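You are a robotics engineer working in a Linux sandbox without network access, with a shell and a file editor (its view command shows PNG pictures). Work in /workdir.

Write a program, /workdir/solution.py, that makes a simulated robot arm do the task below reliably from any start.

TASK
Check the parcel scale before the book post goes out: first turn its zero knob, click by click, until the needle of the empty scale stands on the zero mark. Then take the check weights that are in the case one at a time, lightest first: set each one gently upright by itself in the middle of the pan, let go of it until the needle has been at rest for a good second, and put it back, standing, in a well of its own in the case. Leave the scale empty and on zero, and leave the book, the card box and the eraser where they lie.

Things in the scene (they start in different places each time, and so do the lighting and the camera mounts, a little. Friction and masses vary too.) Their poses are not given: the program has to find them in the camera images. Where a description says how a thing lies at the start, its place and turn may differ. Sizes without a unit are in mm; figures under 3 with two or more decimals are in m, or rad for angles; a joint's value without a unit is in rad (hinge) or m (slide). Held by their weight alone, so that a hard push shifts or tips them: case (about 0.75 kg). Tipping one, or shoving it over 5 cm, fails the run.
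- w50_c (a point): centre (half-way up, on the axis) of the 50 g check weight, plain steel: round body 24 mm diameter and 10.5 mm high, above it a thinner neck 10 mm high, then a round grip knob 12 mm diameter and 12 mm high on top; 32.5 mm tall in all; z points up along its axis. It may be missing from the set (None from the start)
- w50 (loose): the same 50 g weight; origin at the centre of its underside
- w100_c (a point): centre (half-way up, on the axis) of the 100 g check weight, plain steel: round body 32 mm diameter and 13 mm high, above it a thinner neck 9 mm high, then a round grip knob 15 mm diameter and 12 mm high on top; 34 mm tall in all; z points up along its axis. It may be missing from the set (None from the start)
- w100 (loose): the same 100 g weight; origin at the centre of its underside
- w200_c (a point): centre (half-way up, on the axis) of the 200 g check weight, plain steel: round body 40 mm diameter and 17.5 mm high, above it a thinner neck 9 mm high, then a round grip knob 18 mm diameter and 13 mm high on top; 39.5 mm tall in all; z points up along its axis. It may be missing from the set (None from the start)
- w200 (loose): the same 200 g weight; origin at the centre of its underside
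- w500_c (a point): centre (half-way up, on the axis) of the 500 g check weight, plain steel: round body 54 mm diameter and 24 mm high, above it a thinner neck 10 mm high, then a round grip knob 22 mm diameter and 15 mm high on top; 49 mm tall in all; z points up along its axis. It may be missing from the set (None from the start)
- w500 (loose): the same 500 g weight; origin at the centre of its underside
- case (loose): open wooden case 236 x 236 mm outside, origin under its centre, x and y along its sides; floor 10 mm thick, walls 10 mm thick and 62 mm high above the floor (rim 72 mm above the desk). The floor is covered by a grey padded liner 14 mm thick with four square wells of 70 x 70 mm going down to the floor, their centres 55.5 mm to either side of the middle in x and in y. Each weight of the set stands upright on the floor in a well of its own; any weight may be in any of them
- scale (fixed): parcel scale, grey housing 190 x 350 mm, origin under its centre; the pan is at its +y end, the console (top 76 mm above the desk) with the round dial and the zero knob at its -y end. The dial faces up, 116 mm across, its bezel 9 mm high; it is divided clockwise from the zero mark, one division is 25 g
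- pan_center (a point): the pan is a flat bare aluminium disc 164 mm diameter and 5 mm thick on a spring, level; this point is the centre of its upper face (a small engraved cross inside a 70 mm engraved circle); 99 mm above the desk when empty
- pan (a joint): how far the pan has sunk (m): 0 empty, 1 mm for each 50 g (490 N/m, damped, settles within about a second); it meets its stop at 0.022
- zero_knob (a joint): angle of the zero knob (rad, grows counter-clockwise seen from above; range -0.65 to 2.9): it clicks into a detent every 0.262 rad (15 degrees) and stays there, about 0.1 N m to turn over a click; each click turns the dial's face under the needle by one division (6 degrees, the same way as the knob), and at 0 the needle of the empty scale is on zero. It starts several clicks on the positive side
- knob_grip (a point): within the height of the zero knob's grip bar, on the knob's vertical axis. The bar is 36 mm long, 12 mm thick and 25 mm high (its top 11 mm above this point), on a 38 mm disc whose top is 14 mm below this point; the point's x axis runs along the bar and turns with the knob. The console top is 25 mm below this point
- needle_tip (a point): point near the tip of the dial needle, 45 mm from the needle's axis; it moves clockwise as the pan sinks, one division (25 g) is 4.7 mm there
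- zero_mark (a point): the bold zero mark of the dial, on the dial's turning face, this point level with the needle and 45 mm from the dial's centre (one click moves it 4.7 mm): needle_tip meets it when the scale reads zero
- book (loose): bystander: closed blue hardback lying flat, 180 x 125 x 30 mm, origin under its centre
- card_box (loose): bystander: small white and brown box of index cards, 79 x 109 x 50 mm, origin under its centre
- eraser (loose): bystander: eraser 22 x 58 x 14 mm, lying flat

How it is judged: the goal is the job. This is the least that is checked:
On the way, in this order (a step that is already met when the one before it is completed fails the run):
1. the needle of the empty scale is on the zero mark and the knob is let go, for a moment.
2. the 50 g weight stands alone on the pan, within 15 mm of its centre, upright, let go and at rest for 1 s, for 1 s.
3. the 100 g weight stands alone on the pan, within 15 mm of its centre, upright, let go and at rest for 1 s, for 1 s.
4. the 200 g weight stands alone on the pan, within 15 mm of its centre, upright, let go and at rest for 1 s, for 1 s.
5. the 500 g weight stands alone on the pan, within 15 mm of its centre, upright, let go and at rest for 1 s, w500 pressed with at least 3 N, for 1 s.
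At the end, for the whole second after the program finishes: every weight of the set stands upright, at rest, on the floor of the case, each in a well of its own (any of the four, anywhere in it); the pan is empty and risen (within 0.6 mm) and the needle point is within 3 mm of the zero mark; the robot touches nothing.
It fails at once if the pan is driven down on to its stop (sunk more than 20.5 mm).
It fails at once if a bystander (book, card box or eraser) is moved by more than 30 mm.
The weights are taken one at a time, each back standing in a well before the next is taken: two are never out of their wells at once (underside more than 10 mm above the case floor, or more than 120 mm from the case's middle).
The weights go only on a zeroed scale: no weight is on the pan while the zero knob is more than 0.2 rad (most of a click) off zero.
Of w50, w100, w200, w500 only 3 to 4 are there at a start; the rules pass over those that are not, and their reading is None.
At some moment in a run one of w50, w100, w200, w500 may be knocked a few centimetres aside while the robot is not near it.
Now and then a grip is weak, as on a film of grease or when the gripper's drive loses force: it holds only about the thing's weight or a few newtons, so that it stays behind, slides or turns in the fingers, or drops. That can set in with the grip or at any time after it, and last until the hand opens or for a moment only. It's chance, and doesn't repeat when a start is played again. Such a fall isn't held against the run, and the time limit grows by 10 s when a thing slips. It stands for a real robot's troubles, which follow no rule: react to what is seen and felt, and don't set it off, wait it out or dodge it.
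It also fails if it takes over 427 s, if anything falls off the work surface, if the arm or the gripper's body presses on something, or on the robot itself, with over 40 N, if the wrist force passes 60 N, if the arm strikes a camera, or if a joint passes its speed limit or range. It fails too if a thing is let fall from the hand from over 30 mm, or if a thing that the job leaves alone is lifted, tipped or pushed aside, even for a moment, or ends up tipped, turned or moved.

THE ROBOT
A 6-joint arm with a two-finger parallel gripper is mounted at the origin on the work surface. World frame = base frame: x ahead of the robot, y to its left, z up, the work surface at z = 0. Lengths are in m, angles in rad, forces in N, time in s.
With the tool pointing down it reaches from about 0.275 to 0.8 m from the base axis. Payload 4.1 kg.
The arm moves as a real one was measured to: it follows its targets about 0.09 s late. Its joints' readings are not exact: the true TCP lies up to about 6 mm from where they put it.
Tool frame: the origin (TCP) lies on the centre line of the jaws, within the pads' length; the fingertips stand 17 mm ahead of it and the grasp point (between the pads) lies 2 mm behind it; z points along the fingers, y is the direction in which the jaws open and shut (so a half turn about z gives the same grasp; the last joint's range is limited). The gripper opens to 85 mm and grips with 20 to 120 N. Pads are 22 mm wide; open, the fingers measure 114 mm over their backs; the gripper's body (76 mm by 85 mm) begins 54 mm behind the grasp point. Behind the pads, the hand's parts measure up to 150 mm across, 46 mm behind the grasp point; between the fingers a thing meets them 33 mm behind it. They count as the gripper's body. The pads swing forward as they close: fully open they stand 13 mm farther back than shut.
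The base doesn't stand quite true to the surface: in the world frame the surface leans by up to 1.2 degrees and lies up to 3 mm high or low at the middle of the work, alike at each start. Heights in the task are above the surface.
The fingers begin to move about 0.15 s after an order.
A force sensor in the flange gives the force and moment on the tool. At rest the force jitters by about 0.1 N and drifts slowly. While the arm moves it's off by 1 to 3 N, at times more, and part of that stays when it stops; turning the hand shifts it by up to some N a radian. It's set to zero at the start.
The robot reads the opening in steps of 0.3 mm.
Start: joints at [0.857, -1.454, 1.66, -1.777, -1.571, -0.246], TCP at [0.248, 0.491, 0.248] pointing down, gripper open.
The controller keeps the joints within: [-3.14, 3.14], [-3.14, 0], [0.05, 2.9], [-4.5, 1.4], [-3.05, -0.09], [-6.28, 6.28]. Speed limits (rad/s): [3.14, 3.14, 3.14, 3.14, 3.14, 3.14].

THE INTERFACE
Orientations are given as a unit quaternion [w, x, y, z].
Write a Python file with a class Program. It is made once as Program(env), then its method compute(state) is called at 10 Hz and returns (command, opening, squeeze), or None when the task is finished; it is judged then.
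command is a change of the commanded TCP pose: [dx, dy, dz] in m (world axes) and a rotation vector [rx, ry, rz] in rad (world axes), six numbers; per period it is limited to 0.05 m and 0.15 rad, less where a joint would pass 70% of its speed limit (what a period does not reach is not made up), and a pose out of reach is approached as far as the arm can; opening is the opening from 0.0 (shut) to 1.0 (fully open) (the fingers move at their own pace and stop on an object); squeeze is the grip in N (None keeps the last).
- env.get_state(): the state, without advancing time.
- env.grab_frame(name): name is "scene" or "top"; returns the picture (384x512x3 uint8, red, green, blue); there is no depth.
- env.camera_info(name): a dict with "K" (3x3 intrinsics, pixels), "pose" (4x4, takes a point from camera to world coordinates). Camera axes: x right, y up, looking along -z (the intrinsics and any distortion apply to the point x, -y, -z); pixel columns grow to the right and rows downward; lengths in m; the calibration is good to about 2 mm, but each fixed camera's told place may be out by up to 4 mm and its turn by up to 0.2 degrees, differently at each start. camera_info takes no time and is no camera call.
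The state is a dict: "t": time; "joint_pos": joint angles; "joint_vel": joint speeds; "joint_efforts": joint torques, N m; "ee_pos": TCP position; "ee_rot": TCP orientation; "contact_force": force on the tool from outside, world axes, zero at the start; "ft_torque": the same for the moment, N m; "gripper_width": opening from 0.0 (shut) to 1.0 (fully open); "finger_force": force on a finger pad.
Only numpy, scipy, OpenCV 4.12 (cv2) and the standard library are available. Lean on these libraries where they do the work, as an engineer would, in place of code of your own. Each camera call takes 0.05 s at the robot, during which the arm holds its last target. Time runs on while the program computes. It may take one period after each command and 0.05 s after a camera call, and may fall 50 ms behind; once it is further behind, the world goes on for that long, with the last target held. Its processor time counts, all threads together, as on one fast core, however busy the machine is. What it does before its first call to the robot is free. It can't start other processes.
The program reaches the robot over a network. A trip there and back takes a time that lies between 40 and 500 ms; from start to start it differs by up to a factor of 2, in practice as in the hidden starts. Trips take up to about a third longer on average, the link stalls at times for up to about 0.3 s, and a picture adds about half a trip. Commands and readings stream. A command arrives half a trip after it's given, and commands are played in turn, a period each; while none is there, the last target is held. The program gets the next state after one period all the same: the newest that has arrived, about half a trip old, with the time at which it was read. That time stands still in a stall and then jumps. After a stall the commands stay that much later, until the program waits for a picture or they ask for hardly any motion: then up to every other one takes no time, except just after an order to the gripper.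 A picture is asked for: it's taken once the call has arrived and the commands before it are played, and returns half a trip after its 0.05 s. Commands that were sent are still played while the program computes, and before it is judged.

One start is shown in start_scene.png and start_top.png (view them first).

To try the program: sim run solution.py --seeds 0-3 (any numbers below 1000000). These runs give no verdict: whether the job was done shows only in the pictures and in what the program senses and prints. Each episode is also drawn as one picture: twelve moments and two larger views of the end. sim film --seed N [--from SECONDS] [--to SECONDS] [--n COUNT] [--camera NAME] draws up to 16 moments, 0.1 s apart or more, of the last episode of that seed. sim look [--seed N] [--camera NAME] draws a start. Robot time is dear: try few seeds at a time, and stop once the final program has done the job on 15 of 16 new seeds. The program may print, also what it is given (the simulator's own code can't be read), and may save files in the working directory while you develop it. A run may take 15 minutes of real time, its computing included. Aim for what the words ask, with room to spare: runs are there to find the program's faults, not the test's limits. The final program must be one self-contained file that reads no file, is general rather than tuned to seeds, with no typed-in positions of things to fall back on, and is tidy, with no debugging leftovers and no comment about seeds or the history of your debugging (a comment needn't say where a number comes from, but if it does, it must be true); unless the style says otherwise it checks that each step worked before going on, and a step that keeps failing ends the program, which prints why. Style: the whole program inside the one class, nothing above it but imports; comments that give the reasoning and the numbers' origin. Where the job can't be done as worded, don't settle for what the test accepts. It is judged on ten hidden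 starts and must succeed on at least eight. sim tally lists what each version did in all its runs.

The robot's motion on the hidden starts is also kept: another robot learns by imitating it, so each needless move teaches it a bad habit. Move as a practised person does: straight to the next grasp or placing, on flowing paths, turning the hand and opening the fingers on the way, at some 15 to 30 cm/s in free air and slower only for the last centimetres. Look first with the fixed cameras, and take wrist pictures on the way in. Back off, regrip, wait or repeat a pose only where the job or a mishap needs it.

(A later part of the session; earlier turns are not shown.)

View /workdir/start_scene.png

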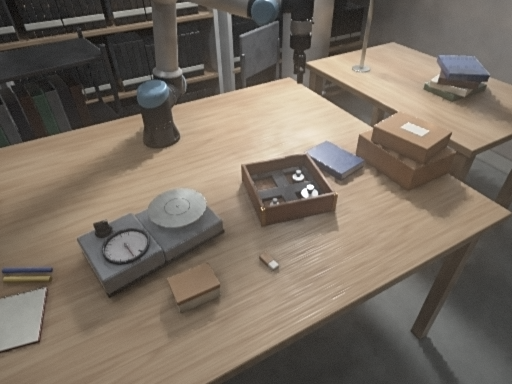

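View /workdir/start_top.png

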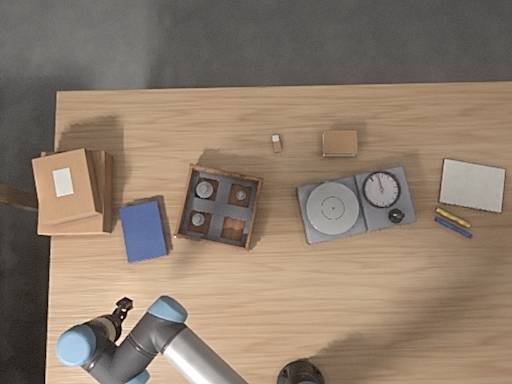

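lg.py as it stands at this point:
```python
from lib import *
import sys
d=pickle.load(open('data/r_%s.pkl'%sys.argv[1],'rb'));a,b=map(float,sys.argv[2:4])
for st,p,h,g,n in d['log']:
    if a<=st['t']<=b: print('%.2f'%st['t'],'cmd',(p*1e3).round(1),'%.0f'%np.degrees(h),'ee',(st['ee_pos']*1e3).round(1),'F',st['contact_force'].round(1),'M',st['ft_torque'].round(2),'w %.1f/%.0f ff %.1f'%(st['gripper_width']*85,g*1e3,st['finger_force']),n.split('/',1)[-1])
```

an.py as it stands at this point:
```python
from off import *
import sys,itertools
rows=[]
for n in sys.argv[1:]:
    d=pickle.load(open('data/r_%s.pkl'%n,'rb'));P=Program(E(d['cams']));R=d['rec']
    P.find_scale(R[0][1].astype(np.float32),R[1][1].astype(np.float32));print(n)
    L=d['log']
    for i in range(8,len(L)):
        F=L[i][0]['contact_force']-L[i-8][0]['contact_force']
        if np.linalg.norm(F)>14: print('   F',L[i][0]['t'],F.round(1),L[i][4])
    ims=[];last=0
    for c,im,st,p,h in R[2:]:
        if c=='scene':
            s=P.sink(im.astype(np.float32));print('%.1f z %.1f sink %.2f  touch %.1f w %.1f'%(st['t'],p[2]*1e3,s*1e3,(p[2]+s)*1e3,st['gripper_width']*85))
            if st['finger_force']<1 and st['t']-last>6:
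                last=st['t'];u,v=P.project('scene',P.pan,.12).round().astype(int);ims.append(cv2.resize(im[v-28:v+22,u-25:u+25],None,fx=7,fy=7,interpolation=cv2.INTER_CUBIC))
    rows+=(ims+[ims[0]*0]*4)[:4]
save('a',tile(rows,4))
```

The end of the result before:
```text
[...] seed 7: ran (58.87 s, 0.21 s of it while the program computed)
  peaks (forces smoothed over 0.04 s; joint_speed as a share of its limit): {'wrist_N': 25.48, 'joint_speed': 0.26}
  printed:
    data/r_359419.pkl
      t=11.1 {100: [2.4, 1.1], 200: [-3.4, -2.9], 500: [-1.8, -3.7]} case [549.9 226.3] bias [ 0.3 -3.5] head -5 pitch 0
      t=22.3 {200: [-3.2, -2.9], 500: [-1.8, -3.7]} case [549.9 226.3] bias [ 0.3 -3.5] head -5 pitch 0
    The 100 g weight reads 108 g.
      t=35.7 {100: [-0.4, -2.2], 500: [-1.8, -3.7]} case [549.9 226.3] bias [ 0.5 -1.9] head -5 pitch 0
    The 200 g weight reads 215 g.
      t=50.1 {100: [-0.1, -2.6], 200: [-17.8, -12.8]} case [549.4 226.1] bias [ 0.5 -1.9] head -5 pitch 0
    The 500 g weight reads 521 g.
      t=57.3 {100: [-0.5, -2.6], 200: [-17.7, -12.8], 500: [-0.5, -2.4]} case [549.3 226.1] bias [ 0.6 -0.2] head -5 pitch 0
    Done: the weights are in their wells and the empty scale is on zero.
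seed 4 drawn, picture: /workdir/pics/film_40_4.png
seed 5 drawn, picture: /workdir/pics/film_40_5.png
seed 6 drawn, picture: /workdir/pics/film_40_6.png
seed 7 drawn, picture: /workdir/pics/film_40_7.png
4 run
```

```bash
cd /workdir; python3 lg.py 370933 23.3 27.3 | cut -c1-170; python3 - <<'E'
import pickle,itertools
d=pickle.load(open('/workdir/data/r_370933.pkl','rb'))
print(' | '.join('%s %.1f'%(k.split('/',1)[-1],next(g)[0]['t']) for k,g in itertools.groupby(d['log'],lambda r:r[4])))
E
sed -i "s/P.find_scale(R\[0\]\[1\].astype(np.float32),R\[1\]\[1\].astype(np.float32))/P.find_scale({r[0]:r[1].astype(np.float32) for r in R[:2]})/; s/P.sink(/P.read_needle(/; s/>14/>12/; s/if np.linalg.norm(F)>12/if np.linalg.norm(F)>10 and L[i][0]['t']>12/" an.py; python3 an.py 362496 370933 398968 359419 | awk '!/w (3|4)/'
```

View /workdir/pics/a.png

```text
23.43 cmd [577.7 -70.7 146.5] -2 ee [577.6 -75.5 135.2] F [ 3.  -0.8  0.4] M [-0.05 -0.16 -0.07] w 10.4/0 ff 21.1 put_back/travel
23.53 cmd [577.8 -55.6 149.8] -2 ee [577.6 -75.5 135.2] F [ 3.1 -0.7  0.2] M [-0.04 -0.16 -0.07] w 11.7/0 ff 2.5 put_back/travel
23.64 cmd [577.9 -34.2 152.1] -2 ee [577.6 -75.5 135.2] F [ 3.2 -1.   0.6] M [-0.04 -0.16 -0.07] w 11.7/0 ff 1.8 put_back/travel
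23.74 cmd [578.  -12.5 153.6] -2 ee [577.6 -75.5 135.2] F [ 2.9 -0.8  0.4] M [-0.04 -0.16 -0.07] w 11.7/0 ff 1.8 put_back/travel
23.84 cmd [578.1   9.4 154.4] -2 ee [577.5 -75.5 136.5] F [ 2.7 -1.3 -0.6] M [-0.1  -0.17 -0.07] w 11.7/0 ff 1.8 put_back/travel
23.93 cmd [578.2  31.2 154.9] -2 ee [577.6 -74.4 140.1] F [ 2.7 -1.4 -1. ] M [-0.17 -0.18 -0.07] w 11.7/0 ff 2.0 put_back/travel
24.03 cmd [578.4  53.  155.1] -2 ee [577.8 -67.2 146.6] F [ 2.  -2.6  0.2] M [-0.27 -0.18 -0.06] w 11.4/0 ff 2.0 put_back/travel
24.14 cmd [578.4  51.7 158.5] -2 ee [578.  -49.9 150.2] F [ 3.  -2.5 -0.1] M [-0.2  -0.17 -0.07] w 7.5/34 ff 0.1 pick/travel
24.24 cmd [578.3  41.9 163.9] -2 ee [578.1 -29.  152.4] F [ 2.6 -1.  -0.1] M [-0.12 -0.19 -0.07] w 0.0/34 ff 0.0 pick/travel
24.33 cmd [578.2  23.5 167.8] -2 ee [578.2  -9.  153.7] F [ 2.3 -0.7  0.3] M [-0.07 -0.18 -0.07] w 0.0/34 ff 0.0 pick/travel
24.43 cmd [578.1  -2.2 169.7] -2 ee [578.3  12.9 154.5] F [ 3.1 -0.3  0.2] M [-0.06 -0.17 -0.08] w 0.0/34 ff 0.0 pick/travel
24.54 cmd [577.9 -29.3 169. ] -2 ee [578.4  35.2 154.9] F [ 2.8 -1.3 -0.4] M [-0.12 -0.19 -0.07] w 0.0/34 ff 0.0 pick/travel
24.63 cmd [577.8 -53.7 165.7] -2 ee [578.3  49.8 155.8] F [ 3.1  1.2 -0.9] M [ 0.21 -0.17 -0.07] w 0.0/34 ff 0.0 pick/travel
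24.74 cmd [577.7 -69.9 160.1] -2 ee [578.3  49.1 159.6] F [ 3.3  0.1 -0.9] M [ 0.05 -0.19 -0.08] w 5.8/34 ff 0.0 pick/travel
24.84 cmd [577.6 -75.5 152.6] -2 ee [578.4  38.1 164.4] F [ 3.2 -0.4  0.1] M [ 0.05 -0.2  -0.09] w 20.8/34 ff 0.0 pick/travel
24.93 cmd [577.6 -75.5 148.5] -2 ee [578.4  20.6 167.8] F [2.3 0.2 0.4] M [ 0.06 -0.19 -0.08] w 33.4/34 ff 0.0 pick/travel
25.03 cmd [577.6 -75.5 145.1] -2 ee [578.4  -4.4 169.4] F [ 3.2 -0.5  0.5] M [-0.01 -0.2  -0.09] w 34.1/34 ff 0.0 pick/travel
25.14 cmd [577.6 -75.5 141.7] -2 ee [578.2 -32.9 168.3] F [ 3.1 -1.9  0.9] M [-0.1  -0.18 -0.07] w 34.1/34 ff 0.0 pick/travel
25.23 cmd [577.6 -75.5 138.3] -2 ee [578.  -52.2 165.4] F [ 2.9 -2.1  0.2] M [-0.2  -0.18 -0.08] w 34.1/34 ff 0.0 pick/travel
25.33 cmd [577.6 -75.5 135.7] -2 ee [577.8 -68.9 159.2] F [ 3.3 -1.6  0.7] M [-0.2  -0.17 -0.08] w 34.1/34 ff 0.0 pick/travel
25.43 cmd [577.6 -75.5 135.7] -2 ee [577.6 -74.8 152.6] F [ 3.2 -1.5  0. ] M [-0.13 -0.16 -0.08] w 34.1/0 ff 0.0 pick/grip/close
25.53 cmd [577.6 -75.5 135.7] -2 ee [577.6 -75.6 148.3] F [ 2.6 -0.9  0.1] M [-0.06 -0.16 -0.07] w 34.1/0 ff 0.0 pick/grip/close
25.64 cmd [577.6 -75.5 135.7] -2 ee [577.6 -75.6 144.5] F [ 3.4 -0.9  0.4] M [-0.05 -0.17 -0.07] w 34.1/0 ff 0.0 pick/grip/close
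25.73 cmd [577.6 -75.5 135.7] -2 ee [577.6 -75.6 141.4] F [ 3.  -0.9  0.4] M [-0.06 -0.17 -0.07] w 34.1/0 ff 0.0 pick/grip/close
25.84 cmd [577.6 -75.5 135.7] -2 ee [577.6 -75.5 138. ] F [ 3.2 -0.9  0.4] M [-0.05 -0.16 -0.07] w 34.1/0 ff 0.0 pick/grip/close
25.94 cmd [577.6 -75.5 135.7] -2 ee [577.6 -75.5 135.9] F [ 2.9 -1.1  0.1] M [-0.05 -0.17 -0.08] w 34.1/0 ff 0.0 pick/grip/close
26.03 cmd [577.6 -75.5 135.7] -2 ee [577.6 -75.5 135.7] F [ 2.8 -0.8  0.4] M [-0.06 -0.18 -0.09] w 29.2/0 ff 0.0 pick/grip/close
26.14 cmd [577.6 -75.5 135.7] -2 ee [577.6 -75.5 135.7] F [ 3.1 -0.9  0.1] M [-0.07 -0.19 -0.08] w 13.3/0 ff 0.0 pick/grip/close
26.23 cmd [577.6 -75.5 135.7] -2 ee [577.7 -75.5 135.7] F [ 3.2 -0.9  0. ] M [-0.06 -0.19 -0.08] w 0.6/34 ff 0.0 pick/grip/let_go/hold
26.34 cmd [577.6 -75.5 135.7] -2 ee [577.7 -75.5 135.7] F [ 2.9 -0.9  0.3] M [-0.06 -0.18 -0.09] w 0.0/34 ff 0.0 pick/grip/let_go/hold
26.44 cmd [577.6 -75.5 135.7] -2 ee [577.6 -75.5 135.7] F [ 3.  -0.9  0.1] M [-0.06 -0.19 -0.08] w 0.0/34 ff 0.0 pick/grip/let_go/hold
26.53 cmd [577.6 -75.5 135.7] -2 ee [577.6 -75.5 135.7] F [ 3.  -1.   0.2] M [-0.06 -0.19 -0.08] w 0.0/34 ff 0.0 pick/grip/let_go/hold
26.63 cmd [577.6 -75.5 139.2] -2 ee [577.6 -75.5 135.7] F [ 3.  -0.9  0. ] M [-0.06 -0.18 -0.08] w 0.0/34 ff 0.0 search/travel
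26.74 cmd [577.6 -75.5 149.7] -2 ee [577.7 -75.5 135.7] F [ 3.2 -1.1  0.3] M [-0.06 -0.19 -0.09] w 0.0/34 ff 0.0 search/travel
26.84 cmd [577.6 -75.5 165.5] -2 ee [577.7 -75.5 135.7] F [ 3.2 -0.9  0.4] M [-0.06 -0.19 -0.08] w 5.8/34 ff 0.0 search/travel
26.94 cmd [576.8 -77.8 176.2] -2 ee [577.7 -75.5 135.7] F [ 2.9 -1.  -0.1] M [-0.06 -0.18 -0.08] w 20.8/34 ff 0.0 search/travel
27.03 cmd [572.4 -89.6 182.8] -2 ee [577.6 -75.5 135.7] F [ 3.1 -1.   0.4] M [-0.06 -0.19 -0.08] w 33.4/34 ff 0.0 search/travel
27.13 cmd [ 565.  -109.5  185.9] -2 ee [577.6 -75.5 136.4] F [ 3.5 -1.  -0.2] M [-0.07 -0.2  -0.09] w 34.1/34 ff 0.0 search/travel
27.23 cmd [ 555.9 -133.9  186.5] -2 ee [577.5 -75.5 140.8] F [ 2.3 -1.1 -0.8] M [-0.09 -0.14 -0.06] w 34.1/34 ff 0.0 search/travel
travel 0.0 | grip_bar 4.9 | grip_bar/glide 6.4 | grip_bar/close 6.6 | turn_knob 7.3 | let_go/hold 9.3 | pick/travel 9.7 | pick/grip/close 14.5 | weigh/travel 15.3 | weigh/hold 18.2 | weigh/let_go/hold 18.3 | weigh/hold 19.3 | weigh/needle_at_rest/wait_for 19.5 | weigh/hold 21.9 | put_back/travel 22.7 | pick/travel 24.1 | pick/grip/close 25.4 | pick/grip/let_go/hold 26.2 | search/travel 26.6 | pick/travel 28.0 | pick/grip/close 37.1 | put_back/travel 37.9 | put_back/glide 40.8 | put_back/let_go/hold 41.2 | pick/travel 41.6 | pick/grip/close 43.5 | weigh/travel 44.3 | weigh/hold 46.9 | weigh/let_go/hold 47.0 | weigh/hold 48.1 | weigh/needle_at_rest/wait_for 48.3 | weigh/hold 50.7 | put_back/travel 51.6 | put_back/glide 55.2 | put_back/let_go/hold 55.6 | pick/travel 56.0 | pick/grip/close 57.7 | weigh/travel 58.6 | weigh/hold 61.0 | weigh/glide 61.1 | weigh/let_go/hold 61.9 | weigh/hold 62.3 | weigh/needle_at_rest/wait_for 62.5 | weigh/hold 65.0 | put_back/travel 65.8 | put_back/glide 69.2 | put_back/let_go/hold 69.6 | pick/travel 70.0 | pick/grip/close 71.8 | weigh/travel 72.6 | weigh/hold 75.6 | weigh/glide 75.7 | weigh/let_go/hold 76.8 | weigh/hold 77.2 | weigh/needle_at_rest/wait_for 77.4 | weigh/hold 79.9 |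 put_back/travel 80.7 | put_back/glide 84.8 | put_back/let_go/hold 85.2 | travel 85.6 |  87.8
362496
19.1 z 135.9 sink 1.62  touch 137.5 w 10.7
33.8 z 136.4 sink 2.62  touch 139.0 w 13.6
48.3 z 140.3 sink 3.29  touch 143.6 w 16.9
370933
18.9 z 135.2 sink 1.67  touch 136.9 w 10.7
47.7 z 135.7 sink 2.50  touch 138.2 w 13.6
61.7 z 139.6 sink 3.37  touch 143.0 w 16.9
76.3 z 147.0 sink 3.71  touch 150.8 w 20.8
398968
   F 37.2583 [-4.3 -1.8 19. ] check_with/put_back/let_go/hold
   F 37.3583 [-3.5 -2.4 23.5] check_with/put_back/let_go/hold
   F 37.4667 [-3.3 -2.8 25.9] check_with/put_back/let_go/hold
   F 37.5667 [-3.8 -2.5 25.9] check_with/pick/travel
   F 38.0667 [  4.6   1.6 -16.7] check_with/pick/travel
   F 38.1667 [  3.5   2.4 -21.8] check_with/pick/travel
   F 38.2667 [  3.3   2.8 -24.5] check_with/pick/travel
   F 38.3583 [  3.7   1.9 -24. ] check_with/pick/travel
   F 40.8667 [-6.3 -1.9 -9.5] check_with/weigh/travel
   F 41.0667 [ -2.9   1.1 -10.5] check_with/weigh/travel
   F 41.2667 [-2.2 -0.1 -9.8] check_with/weigh/travel
16.9 z 135.4 sink 1.50  touch 136.9 w 10.7
29.7 z 139.9 sink 3.33  touch 143.2 w 16.9
43.5 z 147.3 sink 3.67  touch 150.9 w 20.8
359419
18.0 z 135.6 sink 2.96  touch 138.6 w 13.6
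31.2 z 139.6 sink 3.33  touch 142.9 w 16.9
45.3 z 147.0 sink 3.79  touch 150.8 w 20.8
```

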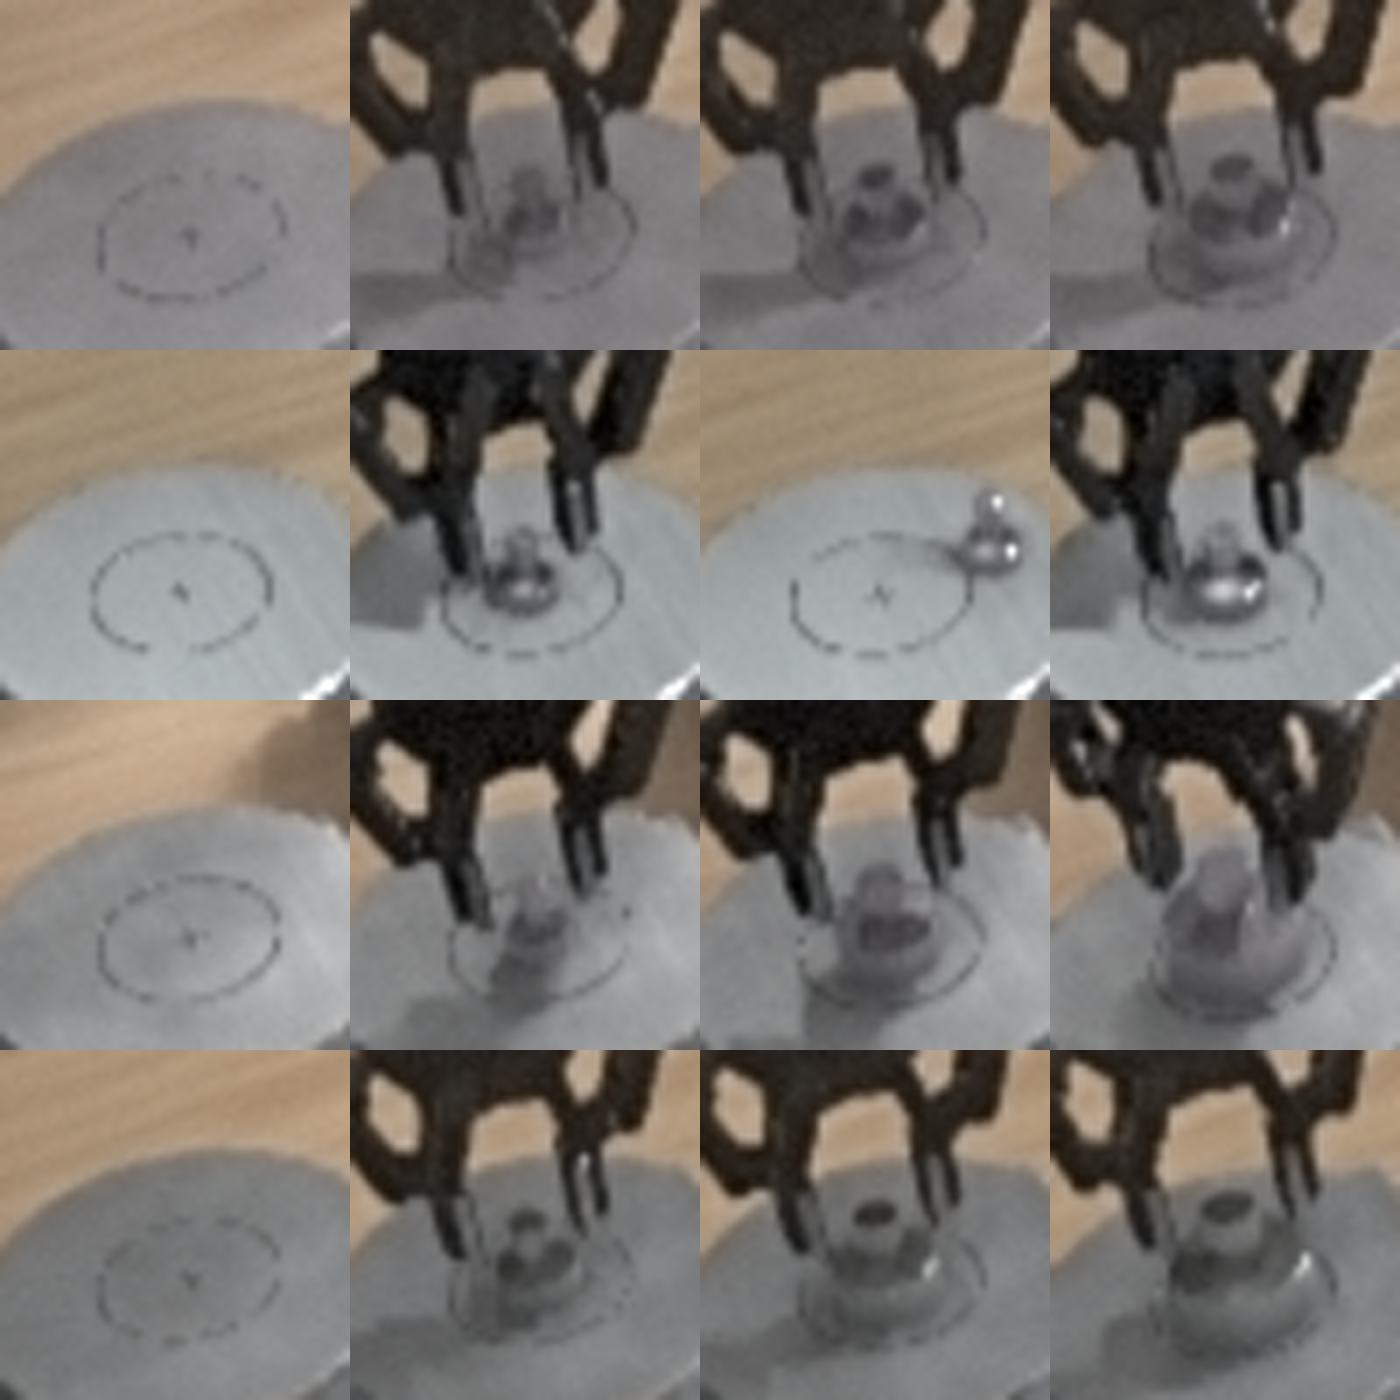

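```bash
cd /workdir; python3 lg.py 398968 33.4 37.8 | cut -c1-170; python3 - <<'E'
import pickle,numpy as np
for n in (362496,370933,398968,359419):
    L=pickle.load(open('/workdir/data/r_%d.pkl'%n,'rb'))['log']
    for i in range(len(L)-14):
        if L[i][4].endswith('put_back/glide') and not L[i-1][4].endswith('put_back/glide'):
            print(n,'%.1f'%L[i][0]['t'],[ (round(l[0]['ee_pos'][2]*1e3-L[i+5][1][2]*1e3,1).item(),round(l[0]['contact_force'][2]).__int__(),round(l[0]['finger_force'])) for l in L[i+5:i+14]])
E
```

```text
33.48 cmd [ 577.8 -107.2  143.1] -4 ee [ 577.7 -107.2  139.2] F [ 2.2 -3.4  0.1] M [-0.12 -0.07  0.14] w 39.9/0 ff 0.0 put_back/travel
34.07 cmd [ 577.4 -105.3  152.2] -4 ee [ 577.7 -107.2  139.2] F [ 2.5 -3.2  0.3] M [-0.11 -0.06  0.14] w 16.5/0 ff 21.5 put_back/travel
34.17 cmd [575.  -93.4 156.1] -4 ee [ 577.8 -107.1  139.2] F [ 2.1 -3.4  0.3] M [-0.12 -0.07  0.14] w 16.5/0 ff 21.5 put_back/travel
34.27 cmd [571.1 -73.8 159. ] -4 ee [ 577.7 -107.2  139.2] F [ 2.2 -3.4  0.6] M [-0.11 -0.07  0.14] w 16.5/0 ff 21.5 put_back/travel
34.37 cmd [566.9 -52.5 160.6] -4 ee [ 577.6 -107.1  140.4] F [ 2.5 -3.4 -1.5] M [-0.13 -0.11  0.14] w 16.5/0 ff 21.4 put_back/travel
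34.46 cmd [562.7 -31.2 161.5] -4 ee [ 577.4 -106.5  144.8] F [ 2.3 -3.5 -2.3] M [-0.14 -0.08  0.14] w 16.5/0 ff 20.9 put_back/travel
34.57 cmd [558.4  -9.9 161.8] -4 ee [ 576.6 -101.5  152.5] F [ 2. -4. -2.] M [-0.25 -0.11  0.13] w 16.2/0 ff 19.6 put_back/travel
34.67 cmd [554.2  11.4 161.7] -4 ee [573.9 -87.9 156.5] F [ 2.7 -3.5 -2.4] M [-0.23 -0.1   0.13] w 16.2/0 ff 19.5 put_back/travel
34.77 cmd [550.   32.7 161.2] -4 ee [570.1 -68.4 159.1] F [ 2.4 -4.4 -2.5] M [-0.15 -0.09  0.15] w 16.2/0 ff 19.5 put_back/travel
34.87 cmd [545.7  54.  160.2] -4 ee [565.9 -47.3 160.6] F [ 2.3 -2.9 -2.5] M [-0.12 -0.09  0.15] w 16.2/0 ff 19.5 put_back/travel
34.97 cmd [541.5  75.3 158.8] -4 ee [561.7 -26.  161.4] F [ 2.2 -3.7 -1.9] M [-0.13 -0.08  0.15] w 16.2/0 ff 19.5 put_back/travel
35.06 cmd [537.3  96.6 156.9] -4 ee [557.8  -6.4 161.6] F [ 2.  -3.4 -1.1] M [-0.11 -0.06  0.13] w 16.2/0 ff 19.5 put_back/travel
35.17 cmd [533.1 117.7 154.4] -4 ee [553.2  16.7 161.4] F [ 2.2 -3.  -1.9] M [-0.12 -0.08  0.14] w 16.2/0 ff 19.5 put_back/travel
35.27 cmd [528.9 138.8 151.1] -4 ee [549.   38.  160.7] F [ 1.8 -4.  -2.1] M [-0.12 -0.07  0.14] w 16.2/0 ff 19.6 put_back/travel
35.37 cmd [524.7 159.7 146.9] -4 ee [544.8  59.3 159.7] F [ 2.1 -3.8 -2. ] M [-0.11 -0.08  0.13] w 16.2/0 ff 19.6 put_back/travel
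35.47 cmd [520.7 180.3 141.1] -4 ee [540.6  80.5 158.2] F [ 2.1 -3.7 -1.6] M [-0.12 -0.08  0.14] w 16.2/0 ff 19.6 put_back/travel
35.57 cmd [516.8 199.8 132.4] -4 ee [536.3 101.8 156. ] F [ 2.9 -3.9 -2.4] M [-0.12 -0.08  0.15] w 16.2/0 ff 19.6 put_back/travel
35.67 cmd [514.4 211.7 120.4] -4 ee [532.1 122.9 153.4] F [ 2.2 -3.8 -2.5] M [-0.12 -0.09  0.15] w 16.2/0 ff 19.6 put_back/travel
35.77 cmd [514.2 213.  103.9] -4 ee [528.  143.9 149.9] F [ 2.4 -3.5 -2.2] M [-0.11 -0.07  0.14] w 16.2/0 ff 19.6 put_back/travel
35.87 cmd [514.2 213.   84. ] -4 ee [523.9 164.7 145.2] F [ 2.3 -3.2 -2.2] M [-0.11 -0.07  0.14] w 16.2/0 ff 19.6 put_back/travel
35.97 cmd [514.2 213.   71.3] -4 ee [519.9 184.9 138.6] F [ 2.3 -3.5 -1.9] M [-0.1  -0.08  0.14] w 16.2/0 ff 19.6 put_back/travel
36.07 cmd [514.2 213.   66.3] -4 ee [516.4 202.  129.1] F [ 1.5 -2.3 -1.1] M [-0.01 -0.05  0.13] w 16.2/0 ff 19.6 put_back/travel
36.17 cmd [514.2 213.   65.1] -4 ee [514.7 211.1 115.9] F [ 2.1 -2.4 -0.9] M [ 0.05 -0.06  0.15] w 16.2/0 ff 19.6 put_back/travel
36.27 cmd [514.2 213.   64. ] -4 ee [514.3 212.9  98.6] F [ 2.6 -3.7 -1.7] M [-0.07 -0.07  0.13] w 16.2/0 ff 19.6 put_back/travel
36.37 cmd [514.2 213.   62.8] -4 ee [514.  213.   81.2] F [ 2.4 -3.9 -2.7] M [-0.13 -0.06  0.15] w 16.2/0 ff 19.6 put_back/travel
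36.47 cmd [514.2 213.   61.6] -4 ee [513.8 212.9  70.4] F [ 1.5 -3.  -2.5] M [-0.12 -0.02  0.13] w 16.2/0 ff 19.6 put_back/travel
36.57 cmd [514.2 213.   60.8] -4 ee [513.9 212.9  66.1] F [ 2.2 -3.3 -2.6] M [-0.1  -0.06  0.14] w 16.2/0 ff 19.6 put_back/travel
36.67 cmd [514.2 213.   60.2] -4 ee [514.  212.9  64.6] F [ 2.3 -3.7 -1.6] M [-0.12 -0.08  0.16] w 16.2/0 ff 19.6 put_back/travel
36.76 cmd [514.2 213.   59.1] -4 ee [514.  212.9  63.6] F [ 2.5 -3.5 -1.8] M [-0.11 -0.08  0.15] w 16.2/17 ff 19.6 put_back/glide
36.87 cmd [514.2 213.   56.2] -4 ee [514.  212.9  62.3] F [ 2.3 -3.4 -2.2] M [-0.11 -0.08  0.15] w 16.2/17 ff 19.6 put_back/glide
36.97 cmd [514.2 213.   53.4] -4 ee [514.  212.9  61.3] F [ 2.  -3.2 -2.1] M [-0.11 -0.07  0.14] w 16.2/17 ff 19.6 put_back/glide
37.07 cmd [514.2 213.   52.2] -4 ee [514.  212.9  60.5] F [ 2.1 -3.4 -1.8] M [-0.11 -0.07  0.15] w 16.2/17 ff 19.6 put_back/glide
37.17 cmd [514.2 213.   52.2] -4 ee [514.1 212.9  59.7] F [ 2.  -3.1 -1.5] M [-0.11 -0.07  0.14] w 16.2/40 ff 19.6 put_back/let_go/hold
37.26 cmd [514.2 213.   52.2] -4 ee [514.3 213.   58.6] F [-2.8 -4.7 16.6] M [-0.39  1.22  0.13] w 17.2/40 ff 8.5 put_back/let_go/hold
37.36 cmd [514.2 213.   52.2] -4 ee [514.9 213.   56.9] F [-1.3 -5.7 20.9] M [-0.69  0.91  0.14] w 17.2/40 ff 9.4 put_back/let_go/hold
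37.47 cmd [514.2 213.   52.2] -4 ee [515.3 213.   54.9] F [-1.  -6.5 24.3] M [-0.84  0.76  0.13] w 17.2/40 ff 11.0 put_back/let_go/hold
37.57 cmd [514.2 213.   55.9] -4 ee [515.4 213.   54.1] F [-1.3 -6.  24.1] M [-0.84  0.68  0.12] w 17.2/44 ff 11.5 pick/travel
37.66 cmd [514.2 213.   66.7] -4 ee [514.6 213.   53.1] F [ 1.8 -3.5 -0.1] M [-0.11 -0.01  0.14] w 23.0/44 ff 0.0 pick/travel
37.77 cmd [514.2 213.   83.1] -4 ee [514.2 213.   52.3] F [ 2.1 -3.6  0.1] M [-0.12 -0.06  0.14] w 38.9/44 ff 0.0 pick/travel
362496 26.8 [(7.4, 0, 21), (5.4, 1, 15), (2.6, 0, 12), (0.6, 0, 12), (-0.1, 0, 12), (-0.0, 0, 0), (0.0, 0, 0), (0.0, 0, 0), (1.8, -1, 0)]
362496 41.7 [(7.3, -1, 21), (5.3, 0, 9), (2.5, -1, 9), (0.5, -1, 9), (-0.1, 0, 9), (-0.0, 1, 0), (-0.0, 1, 0), (0.0, 0, 0), (2.0, -1, 0)]
362496 55.7 [(7.2, -2, 21), (5.2, -2, 21), (2.4, -2, 11), (0.6, -2, 11), (-0.2, -2, 11), (-0.1, 0, 0), (-0.0, 0, 0), (0.0, 0, 0), (1.7, 0, 0)]
370933 40.8 [(7.7, 0, 21), (6.2, 1, 21), (3.5, 0, 12), (1.4, -1, 12), (0.1, 1, 12), (0.0, 0, 0), (0.0, 0, 0), (-0.0, 0, 0), (0.9, 0, 0)]
370933 55.2 [(8.5, -1, 21), (7.8, -1, 21), (6.7, 0, 11), (3.7, -1, 9), (1.4, -1, 9), (0.1, -1, 9), (-0.1, 0, 0), (-0.0, 0, 0), (-0.0, 0, 0)]
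370933 69.2 [(7.6, -2, 21), (6.0, -1, 21), (3.4, -2, 11), (1.0, -2, 11), (-0.1, -2, 11), (-0.1, 0, 0), (-0.0, 0, 0), (-0.0, 0, 0), (0.9, 0, 0)]
370933 84.8 [(7.3, -5, 22), (6.0, -4, 8), (3.1, -5, 8), (0.7, -5, 8), (-0.2, -1, 8), (-0.2, 0, 0), (-0.0, 1, 0), (-0.0, 0, 0), (0.1, 0, 0)]
398968 23.3 [(6.0, 0, 21), (3.3, 0, 12), (1.0, 0, 12), (0.0, 0, 12), (-0.0, 1, 0), (-0.0, 0, 0), (-0.0, 0, 0), (1.3, 0, 0), (7.4, 0, 0)]
398968 36.8 [(6.4, 17, 8), (4.7, 21, 9), (2.6, 24, 11), (1.9, 24, 11), (0.9, 0, 0), (0.1, 0, 0), (0.0, 0, 0), (1.1, 0, 0), (6.8, 0, 0)]
398968 51.4 [(5.7, -4, 8), (3.0, -5, 8), (0.7, -5, 8), (-0.0, 2, 8), (-0.0, 0, 0), (-0.0, 0, 0), (-0.0, 0, 0), (1.0, 0, 0), (6.9, -1, 0)]
359419 24.9 [(7.1, 0, 21), (4.9, 0, 9), (2.1, -1, 9), (0.3, -1, 9), (-0.1, -1, 9), (-0.0, 0, 0), (-0.0, 0, 0), (0.0, -1, 0), (2.8, -2, 0)]
359419 38.4 [(7.0, -2, 21), (5.0, -2, 21), (2.2, -2, 11), (0.4, -2, 11), (-0.1, -2, 11), (-0.0, 0, 0), (-0.0, 0, 0), (0.1, 0, 0), (2.9, -1, 0)]
359419 53.3 [(6.7, -4, 22), (4.7, -4, 8), (1.7, -5, 8), (0.1, -5, 8), (-0.3, -2, 8), (-0.1, 0, 0), (-0.0, 0, 0), (0.0, 0, 0), (2.6, -1, 0)]
```

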